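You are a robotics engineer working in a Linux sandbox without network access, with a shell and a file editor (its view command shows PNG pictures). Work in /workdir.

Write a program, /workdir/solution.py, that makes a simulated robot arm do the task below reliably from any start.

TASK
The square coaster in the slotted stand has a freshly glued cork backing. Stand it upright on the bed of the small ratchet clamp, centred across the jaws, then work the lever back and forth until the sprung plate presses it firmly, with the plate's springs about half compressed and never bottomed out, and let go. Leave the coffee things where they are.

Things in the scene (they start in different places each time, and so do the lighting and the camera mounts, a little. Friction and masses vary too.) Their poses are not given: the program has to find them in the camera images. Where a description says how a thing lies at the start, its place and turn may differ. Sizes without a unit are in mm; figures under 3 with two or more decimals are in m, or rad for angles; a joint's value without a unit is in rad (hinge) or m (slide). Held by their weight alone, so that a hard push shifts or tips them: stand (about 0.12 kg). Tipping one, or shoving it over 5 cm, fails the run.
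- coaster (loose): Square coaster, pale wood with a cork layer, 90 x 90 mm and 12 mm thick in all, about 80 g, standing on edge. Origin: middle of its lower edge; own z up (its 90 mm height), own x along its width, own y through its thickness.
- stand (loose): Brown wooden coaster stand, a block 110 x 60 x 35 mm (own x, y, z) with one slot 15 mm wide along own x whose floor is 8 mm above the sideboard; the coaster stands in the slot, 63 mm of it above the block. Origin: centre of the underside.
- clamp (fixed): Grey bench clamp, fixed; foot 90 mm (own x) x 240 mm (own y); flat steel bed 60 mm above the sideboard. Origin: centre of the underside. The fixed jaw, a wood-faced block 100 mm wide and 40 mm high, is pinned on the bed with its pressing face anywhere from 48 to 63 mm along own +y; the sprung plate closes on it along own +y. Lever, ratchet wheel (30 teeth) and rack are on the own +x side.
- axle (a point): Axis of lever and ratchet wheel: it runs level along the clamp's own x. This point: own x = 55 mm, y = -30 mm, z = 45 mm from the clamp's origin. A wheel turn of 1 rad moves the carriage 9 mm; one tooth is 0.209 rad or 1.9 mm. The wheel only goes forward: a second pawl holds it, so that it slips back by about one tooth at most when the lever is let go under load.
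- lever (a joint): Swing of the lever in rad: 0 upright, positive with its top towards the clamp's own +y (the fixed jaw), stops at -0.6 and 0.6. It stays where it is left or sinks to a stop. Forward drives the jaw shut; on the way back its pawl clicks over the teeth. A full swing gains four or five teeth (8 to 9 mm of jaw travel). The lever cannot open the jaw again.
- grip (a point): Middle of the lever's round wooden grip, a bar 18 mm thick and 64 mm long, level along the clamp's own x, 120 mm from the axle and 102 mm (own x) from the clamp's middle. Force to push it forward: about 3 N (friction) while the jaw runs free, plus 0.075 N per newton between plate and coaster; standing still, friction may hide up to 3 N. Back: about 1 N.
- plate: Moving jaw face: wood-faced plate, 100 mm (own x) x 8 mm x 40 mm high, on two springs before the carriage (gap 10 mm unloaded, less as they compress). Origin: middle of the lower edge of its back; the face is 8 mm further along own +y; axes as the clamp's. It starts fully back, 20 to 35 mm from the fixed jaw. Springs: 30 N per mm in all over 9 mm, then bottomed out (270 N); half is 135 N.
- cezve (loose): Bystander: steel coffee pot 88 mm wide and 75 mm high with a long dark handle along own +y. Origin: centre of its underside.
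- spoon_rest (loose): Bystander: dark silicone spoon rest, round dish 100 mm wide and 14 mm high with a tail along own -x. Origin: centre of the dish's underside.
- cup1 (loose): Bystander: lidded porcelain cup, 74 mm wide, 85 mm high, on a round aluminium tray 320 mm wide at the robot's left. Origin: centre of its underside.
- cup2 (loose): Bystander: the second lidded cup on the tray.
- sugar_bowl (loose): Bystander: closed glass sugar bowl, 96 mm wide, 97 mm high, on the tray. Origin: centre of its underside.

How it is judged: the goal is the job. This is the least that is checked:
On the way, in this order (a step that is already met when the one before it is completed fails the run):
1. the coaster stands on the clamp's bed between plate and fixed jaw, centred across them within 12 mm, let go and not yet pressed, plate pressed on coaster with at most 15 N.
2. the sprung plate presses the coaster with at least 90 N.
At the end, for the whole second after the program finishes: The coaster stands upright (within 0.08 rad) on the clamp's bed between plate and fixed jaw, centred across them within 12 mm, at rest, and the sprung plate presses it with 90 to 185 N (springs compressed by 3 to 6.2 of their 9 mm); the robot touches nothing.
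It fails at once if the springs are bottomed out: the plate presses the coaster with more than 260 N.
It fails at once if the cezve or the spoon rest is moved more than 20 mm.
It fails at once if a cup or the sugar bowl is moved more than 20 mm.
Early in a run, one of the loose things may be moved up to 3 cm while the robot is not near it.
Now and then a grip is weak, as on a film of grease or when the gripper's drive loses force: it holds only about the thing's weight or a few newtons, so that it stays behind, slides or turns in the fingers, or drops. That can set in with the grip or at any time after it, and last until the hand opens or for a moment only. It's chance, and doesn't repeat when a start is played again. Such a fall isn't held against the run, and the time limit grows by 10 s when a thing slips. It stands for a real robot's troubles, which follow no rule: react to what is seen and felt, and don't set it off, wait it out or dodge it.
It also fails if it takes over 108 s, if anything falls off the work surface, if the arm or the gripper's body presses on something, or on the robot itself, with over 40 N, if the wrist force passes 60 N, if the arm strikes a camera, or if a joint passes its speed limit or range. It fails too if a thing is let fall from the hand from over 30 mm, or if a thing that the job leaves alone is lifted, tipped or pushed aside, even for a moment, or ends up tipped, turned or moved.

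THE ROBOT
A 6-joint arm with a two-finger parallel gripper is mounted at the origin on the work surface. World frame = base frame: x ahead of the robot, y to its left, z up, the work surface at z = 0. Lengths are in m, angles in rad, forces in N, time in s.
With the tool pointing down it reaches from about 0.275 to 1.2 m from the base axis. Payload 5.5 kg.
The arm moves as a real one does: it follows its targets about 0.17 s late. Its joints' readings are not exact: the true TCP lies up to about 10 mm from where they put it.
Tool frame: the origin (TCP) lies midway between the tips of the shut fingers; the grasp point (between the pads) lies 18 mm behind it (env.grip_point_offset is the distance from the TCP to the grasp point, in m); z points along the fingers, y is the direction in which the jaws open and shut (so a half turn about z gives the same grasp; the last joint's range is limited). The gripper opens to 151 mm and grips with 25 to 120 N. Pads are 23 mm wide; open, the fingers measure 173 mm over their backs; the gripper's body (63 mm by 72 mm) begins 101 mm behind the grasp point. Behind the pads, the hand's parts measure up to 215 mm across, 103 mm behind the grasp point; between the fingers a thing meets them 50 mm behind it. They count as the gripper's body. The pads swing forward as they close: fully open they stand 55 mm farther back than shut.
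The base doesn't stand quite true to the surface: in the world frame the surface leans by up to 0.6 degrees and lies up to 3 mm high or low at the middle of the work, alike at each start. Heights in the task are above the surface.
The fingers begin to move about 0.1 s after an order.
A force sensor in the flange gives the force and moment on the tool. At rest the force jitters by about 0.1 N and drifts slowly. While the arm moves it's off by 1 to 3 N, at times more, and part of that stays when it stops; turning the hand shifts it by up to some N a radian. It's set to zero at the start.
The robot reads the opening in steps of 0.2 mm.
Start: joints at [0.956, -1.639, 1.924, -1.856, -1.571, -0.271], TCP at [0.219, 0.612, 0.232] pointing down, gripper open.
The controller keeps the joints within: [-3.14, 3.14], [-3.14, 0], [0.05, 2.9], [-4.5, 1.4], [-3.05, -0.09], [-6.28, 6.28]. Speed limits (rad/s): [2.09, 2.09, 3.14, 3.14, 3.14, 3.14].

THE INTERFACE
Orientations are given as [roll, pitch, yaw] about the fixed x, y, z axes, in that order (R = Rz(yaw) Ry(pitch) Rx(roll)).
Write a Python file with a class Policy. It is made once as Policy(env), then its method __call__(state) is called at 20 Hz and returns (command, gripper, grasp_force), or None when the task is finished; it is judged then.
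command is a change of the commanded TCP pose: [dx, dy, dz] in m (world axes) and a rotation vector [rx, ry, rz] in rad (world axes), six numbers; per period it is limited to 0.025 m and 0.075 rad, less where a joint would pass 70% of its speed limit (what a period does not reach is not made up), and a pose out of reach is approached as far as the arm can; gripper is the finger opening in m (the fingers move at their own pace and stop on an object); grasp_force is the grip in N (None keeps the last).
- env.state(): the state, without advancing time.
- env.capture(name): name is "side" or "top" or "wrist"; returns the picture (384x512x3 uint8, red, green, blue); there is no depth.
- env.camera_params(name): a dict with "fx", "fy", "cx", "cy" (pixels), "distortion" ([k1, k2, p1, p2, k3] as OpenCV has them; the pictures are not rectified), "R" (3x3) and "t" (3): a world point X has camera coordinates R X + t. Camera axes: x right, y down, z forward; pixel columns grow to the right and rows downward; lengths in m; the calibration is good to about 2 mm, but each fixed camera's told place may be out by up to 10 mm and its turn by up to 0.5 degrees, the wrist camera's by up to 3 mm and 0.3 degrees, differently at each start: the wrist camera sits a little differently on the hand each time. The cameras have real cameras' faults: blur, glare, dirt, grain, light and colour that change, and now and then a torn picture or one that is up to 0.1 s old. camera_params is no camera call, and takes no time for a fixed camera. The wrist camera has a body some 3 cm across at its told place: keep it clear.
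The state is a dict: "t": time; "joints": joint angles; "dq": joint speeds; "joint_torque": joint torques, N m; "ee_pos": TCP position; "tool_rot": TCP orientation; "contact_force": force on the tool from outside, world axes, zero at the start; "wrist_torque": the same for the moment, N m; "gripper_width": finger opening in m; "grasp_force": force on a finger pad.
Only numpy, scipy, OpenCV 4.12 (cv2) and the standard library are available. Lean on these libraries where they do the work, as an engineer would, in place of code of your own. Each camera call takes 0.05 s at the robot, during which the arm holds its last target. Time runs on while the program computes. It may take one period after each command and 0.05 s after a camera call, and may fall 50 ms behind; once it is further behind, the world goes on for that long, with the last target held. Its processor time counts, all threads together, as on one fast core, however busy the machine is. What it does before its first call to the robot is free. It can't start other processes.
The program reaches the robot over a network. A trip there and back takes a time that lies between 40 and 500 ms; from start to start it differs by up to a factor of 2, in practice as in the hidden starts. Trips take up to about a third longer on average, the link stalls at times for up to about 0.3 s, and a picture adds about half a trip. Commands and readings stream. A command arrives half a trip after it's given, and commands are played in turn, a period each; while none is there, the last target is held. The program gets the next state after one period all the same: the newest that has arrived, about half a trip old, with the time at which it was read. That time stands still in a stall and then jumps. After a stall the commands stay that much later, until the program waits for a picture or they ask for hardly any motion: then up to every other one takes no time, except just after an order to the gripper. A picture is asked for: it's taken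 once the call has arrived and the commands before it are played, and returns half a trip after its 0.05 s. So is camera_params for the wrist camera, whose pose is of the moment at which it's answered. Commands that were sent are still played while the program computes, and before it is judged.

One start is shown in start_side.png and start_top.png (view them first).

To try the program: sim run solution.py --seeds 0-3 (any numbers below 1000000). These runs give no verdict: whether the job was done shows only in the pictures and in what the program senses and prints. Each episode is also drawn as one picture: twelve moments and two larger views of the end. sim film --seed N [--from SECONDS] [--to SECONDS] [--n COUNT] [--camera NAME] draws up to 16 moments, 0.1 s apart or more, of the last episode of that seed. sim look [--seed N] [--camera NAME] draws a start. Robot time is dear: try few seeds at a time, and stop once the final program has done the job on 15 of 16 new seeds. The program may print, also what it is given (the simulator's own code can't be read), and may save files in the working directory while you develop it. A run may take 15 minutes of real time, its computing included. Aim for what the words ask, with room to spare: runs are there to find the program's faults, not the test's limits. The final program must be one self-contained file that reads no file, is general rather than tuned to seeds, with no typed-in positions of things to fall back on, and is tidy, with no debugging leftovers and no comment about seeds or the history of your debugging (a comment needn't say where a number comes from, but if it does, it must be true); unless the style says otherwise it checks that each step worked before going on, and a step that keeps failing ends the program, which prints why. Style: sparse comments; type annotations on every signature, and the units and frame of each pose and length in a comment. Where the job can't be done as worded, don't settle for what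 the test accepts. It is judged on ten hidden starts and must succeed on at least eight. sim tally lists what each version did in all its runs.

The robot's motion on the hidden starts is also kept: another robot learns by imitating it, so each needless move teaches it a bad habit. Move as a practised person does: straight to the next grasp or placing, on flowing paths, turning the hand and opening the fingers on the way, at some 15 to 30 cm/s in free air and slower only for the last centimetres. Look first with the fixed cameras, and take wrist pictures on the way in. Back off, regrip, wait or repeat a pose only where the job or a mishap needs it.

View /workdir/start_side.png

View /workdir/start_top.png

```bash
cd /workdir; ls -la; sim --help; sim run --help; sim look --help; sim film --help; nproc; python3 -V
```

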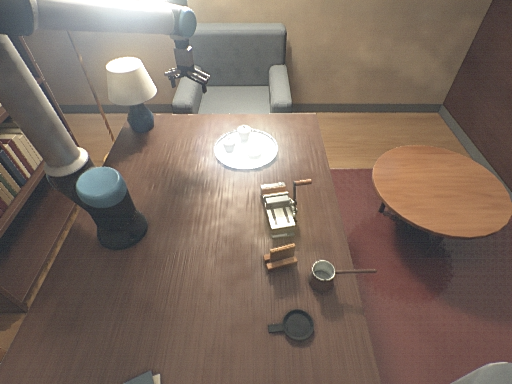

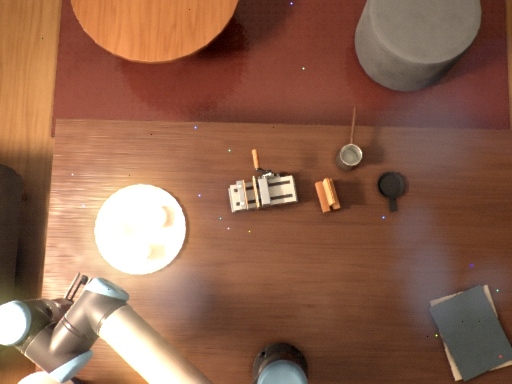

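```text
total 568
drwxr-xr-x  3 agent agent   4096 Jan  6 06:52 .
drwxr-xr-x 23 root  root    4096 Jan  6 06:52 ..
drwxr-xr-x  2 agent agent   4096 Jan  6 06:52 pics
-rw-r--r--  1 agent agent 292417 Jan  1  1970 start_side.png
-rw-r--r--  1 agent agent 271221 Jan  1  1970 start_top.png
usage: sim [-h] {run,look,film,tally} ...

positional arguments:
  {run,look,film,tally}

options:
  -h, --help            show this help message and exit
usage: sim run [-h] [--seeds SEEDS] [--film] program

positional arguments:
  program

options:
  -h, --help     show this help message and exit
  --seeds SEEDS
  --film
usage: sim look [-h] [--seed SEED] [--camera CAMERA]

options:
  -h, --help       show this help message and exit
  --seed SEED
  --camera CAMERA
usage: sim film [-h] [--seed SEED] [--from START] [--to STOP] [--n N]
                [--camera CAMERA]

options:
  -h, --help       show this help message and exit
  --seed SEED
  --from START
  --to STOP
  --n N
  --camera CAMERA
4
Python 3.13.15
```

```bash
cd /workdir; for s in 0 1 2; do sim look --seed $s; done; sim look --seed 0 --camera wrist; ls -la pics; sim tally; python3 -c "import cv2,scipy,numpy;print(cv2.__version__,scipy.__version__,numpy.__version__)"; pip list 2>/dev/null
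```

```text
picture: /workdir/pics/look_1.png
picture: /workdir/pics/look_2.png
picture: /workdir/pics/look_3.png
picture: /workdir/pics/look_4.png
total 1044
drwxr-xr-x 2 agent agent   4096 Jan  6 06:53 .
drwxr-xr-x 3 agent agent   4096 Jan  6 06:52 ..
-rw-r--r-- 1 agent agent 277098 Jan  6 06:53 look_1.png
-rw-r--r-- 1 agent agent 278162 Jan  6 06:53 look_2.png
-rw-r--r-- 1 agent agent 267793 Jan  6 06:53 look_3.png
-rw-r--r-- 1 agent agent 229874 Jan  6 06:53 look_4.png
no runs yet
4.12.0 1.16.1 2.3.5
```

```bash
cd /workdir; python3 -c "
import cv2,numpy as np
im=[cv2.imread(f'pics/look_{i}.png') for i in range(1,5)]
print([i.shape for i in im])
cv2.imwrite('/tmp/a.png',np.vstack([np.hstack(im[:2]),np.hstack(im[2:])]))
a=cv2.imread('start_top.png')[130:240,210:370];b=cv2.imread('start_side.png')[170:290,230:390]
cv2.imwrite('/tmp/b.png',np.vstack([cv2.resize(x,None,fx=6,fy=6,interpolation=cv2.INTER_CUBIC) for x in (a,b)]))
"
```

View /tmp/a.png

View /tmp/b.png

```text
[(384, 512, 3), (384, 512, 3), (384, 512, 3), (384, 512, 3)]
```

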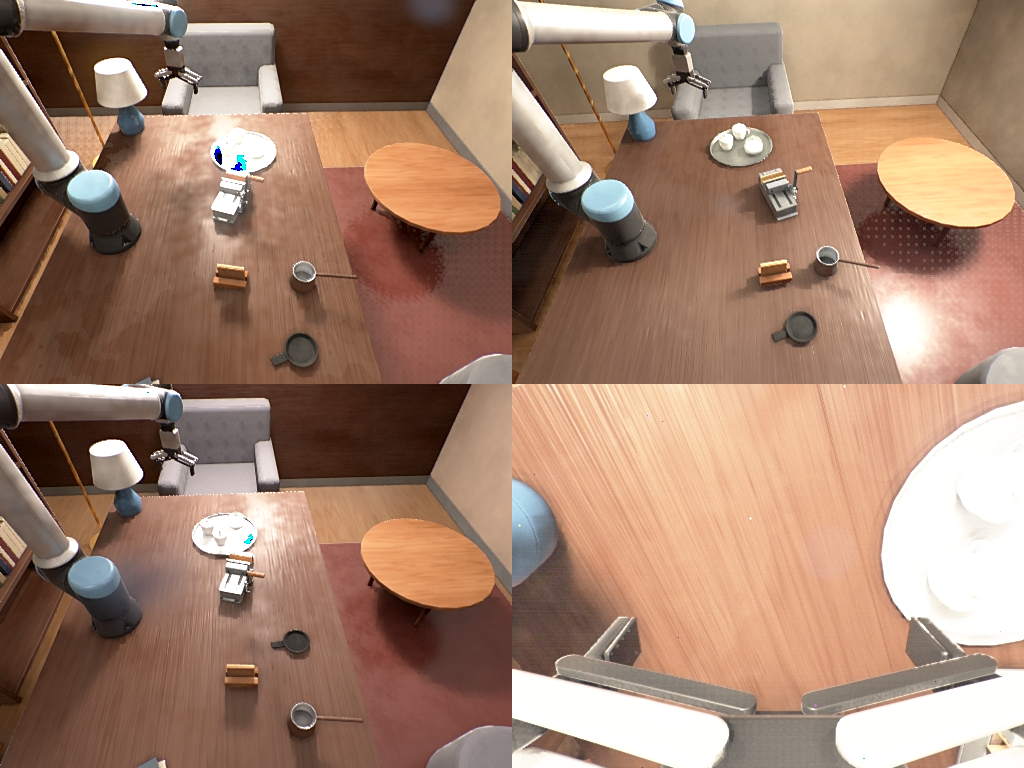

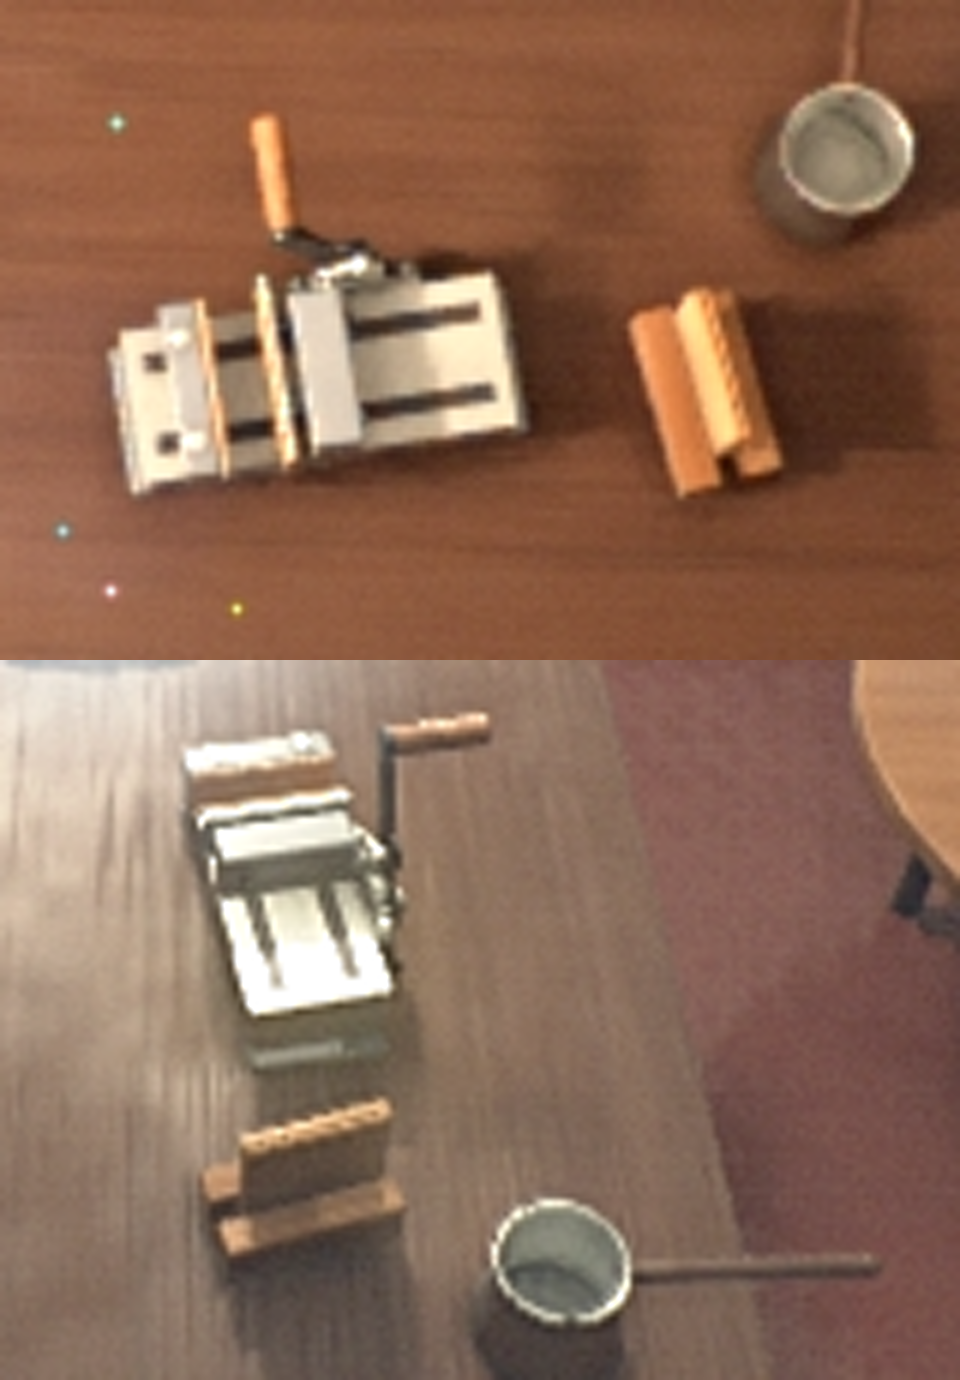

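```bash
mkdir -p /workdir/dev /workdir/data; cd /workdir; cat > dev/probe0.py <<'E'
import numpy as np, pickle, os, time
class Policy:
    def __init__(s, env):
        s.env=env
    def __call__(s, st):
        e=s.env; d={'st':st}
        for n in ('top','side','wrist'):
            d[n]=e.capture(n); d[n+'_p']=e.camera_params(n); print(n, e.state()['t'])
        k=len([f for f in os.listdir('/workdir/data') if f.startswith('p0_')])
        pickle.dump(d,open(f'/workdir/data/p0_{int(time.time()*1000)}.pkl','wb'))
        np.set_printoptions(precision=4,suppress=True)
        print(st, e.grip_point_offset, [a for a in dir(e) if a[0]!='_'])
        for n in ('top','side','wrist'):
            p=d[n+'_p']; print(n,p, -np.array(p['R']).T@np.array(p['t']))
        return None
E
time sim run dev/probe0.py --seeds 0-1; ls data pics
```

```text
seed 0: ran (2.42 s)
  peaks (forces smoothed over 0.04 s; joint_speed as a share of its limit): {'wrist_N': 0.04, 'joint_speed': 0.0}
  printed:
    top 0.2167
    side 0.5667
    wrist 1.025
    {'t': 0.0, 'joints': array([ 0.956 , -1.6387,  1.9242, -1.8563, -1.5708, -0.271 ]), 'dq': array([ 0.0006, -0.0003, -0.0016, -0.0004, -0.0014, -0.0004]), 'joint_torque': array([  0.1583, -40.8945, -46.9484,  -4.4768,  -0.0112,   0.0023]), 'ee_pos': array([0.2191, 0.612 , 0.232 ]), 'tool_rot': array([3.1416, 0.    , 1.227 ]), 'contact_force': array([0., 0., 0.]), 'wrist_torque': array([-0.0001, -0.0009,  0.0005]), 'grasp_force': 0.0, 'gripper_width': 0.150776} 0.018 ['IKError', 'camera_params', 'capture', 'grip_point_offset', 'state']
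    top {'fx': 486.82666666666665, 'fy': 486.82666666666665, 'cx': 260.5133333333333, 'cy': 204.3, 'distortion': array([-0.0007,  0.    ,  0.    ,  0.    ,  0.    ]), 'R': array([[-0.0102, -0.9999, -0.0051],
           [-0.9925,  0.0107, -0.1214],
           [ 0.1214,  0.0038, -0.9926]]), 't': array([0.0659, 0.5715, 1.6797])} [0.3639 0.0533 1.7369]
    side {'fx': 313.704, 'fy': 313.30400000000003, 'cx': 260.084, 'cy': 197.78, 'distortion': array([-0.0497,  0.0605,  0.0004,  0.0007, -0.0203]), 'R': array([[ 0.9989, -0.0471,  0.0049],
           [-0.0306, -0.721 , -0.6922],
           [ 0.0362,  0.6913, -0.7217]]), 't': array([-0.5561,  0.1434,  1.214 ])} [ 0.516  -0.7621  0.9781]
    wrist {'fx': 337.7066666666667, 'fy': 337.7066666666667, 'cx': 253.15333333333334, 'cy': 191.60666666666665, 'distortion': array([0.043, 0.   , 0.   , 0.   , 0.   ]), 'R': array([[ 0.9415, -0.3371,  0.0004],
           [-0.315 , -0.8793,  0.3571],
           [-0.12  , -0.3364, -0.9341]]), 't': array([0.0021, 0.5366, 0.6927])} [0.2501 0.7056 0.4554]
seed 1: ran (2.26 s)
  peaks (forces smoothed over 0.04 s; joint_speed as a share of its limit): {'wrist_N': 0.04, 'joint_speed': 0.0}
  printed:
    top 0.1833
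    side 0.4667
    wrist 0.8833
    {'t': 0.0, 'joints': array([ 0.956 , -1.6387,  1.9242, -1.8563, -1.5708, -0.271 ]), 'dq': array([-0.0003,  0.0003, -0.0015,  0.0001,  0.0011,  0.0007]), 'joint_torque': array([  0.1596, -40.9024, -46.9455,  -4.4759,  -0.0046,   0.0055]), 'ee_pos': array([0.2191, 0.612 , 0.232 ]), 'tool_rot': array([ 3.1416, -0.    ,  1.227 ]), 'contact_force': array([0., 0., 0.]), 'wrist_torque': array([0.01  , 0.0066, 0.0038]), 'grasp_force': 0.0, 'gripper_width': 0.150776} 0.018 ['IKError', 'camera_params', 'capture', 'grip_point_offset', 'state']
    top {'fx': 486.82666666666665, 'fy': 486.82666666666665, 'cx': 260.5133333333333, 'cy': 204.3, 'distortion': array([-0.0007,  0.    ,  0.    ,  0.    ,  0.    ]), 'R': array([[-0.0199, -0.9997, -0.0129],
           [-0.9916,  0.0214, -0.1277],
           [ 0.1279,  0.0102, -0.9917]]), 't': array([0.0946, 0.5613, 1.6959])} [0.3414 0.0653 1.7548]
    side {'fx': 313.704, 'fy': 313.30400000000003, 'cx': 260.084, 'cy': 197.78, 'distortion': array([-0.0497,  0.0605,  0.0004,  0.0007, -0.0203]), 'R': array([[ 0.9971, -0.0744, -0.0189],
           [-0.0672, -0.7278, -0.6825],
           [ 0.037 ,  0.6817, -0.7307]]), 't': array([-0.551 ,  0.1678,  1.2166])} [ 0.5156 -0.7482  0.9931]
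    wrist {'fx': 337.7066666666667, 'fy': 337.7066666666667, 'cx': 253.15333333333334, 'cy': 191.60666666666665, 'distortion': array([0.043, 0.   , 0.   , 0.   , 0.   ]), 'R': array([[ 0.9415, -0.3371,  0.0004],
           [-0.315 , -0.8793,  0.3571],
           [-0.12  , -0.3364, -0.9341]]), 't': array([0.0021, 0.5366, 0.6927])} [0.2501 0.7056 0.4554]
2 run
data:
p0_1799218430167.pkl
p0_1799218430370.pkl

pics:
look_1.png
look_2.png
look_3.png
look_4.png

real	0m4.011s
user	0m0.031s
sys	0m0.004s
```

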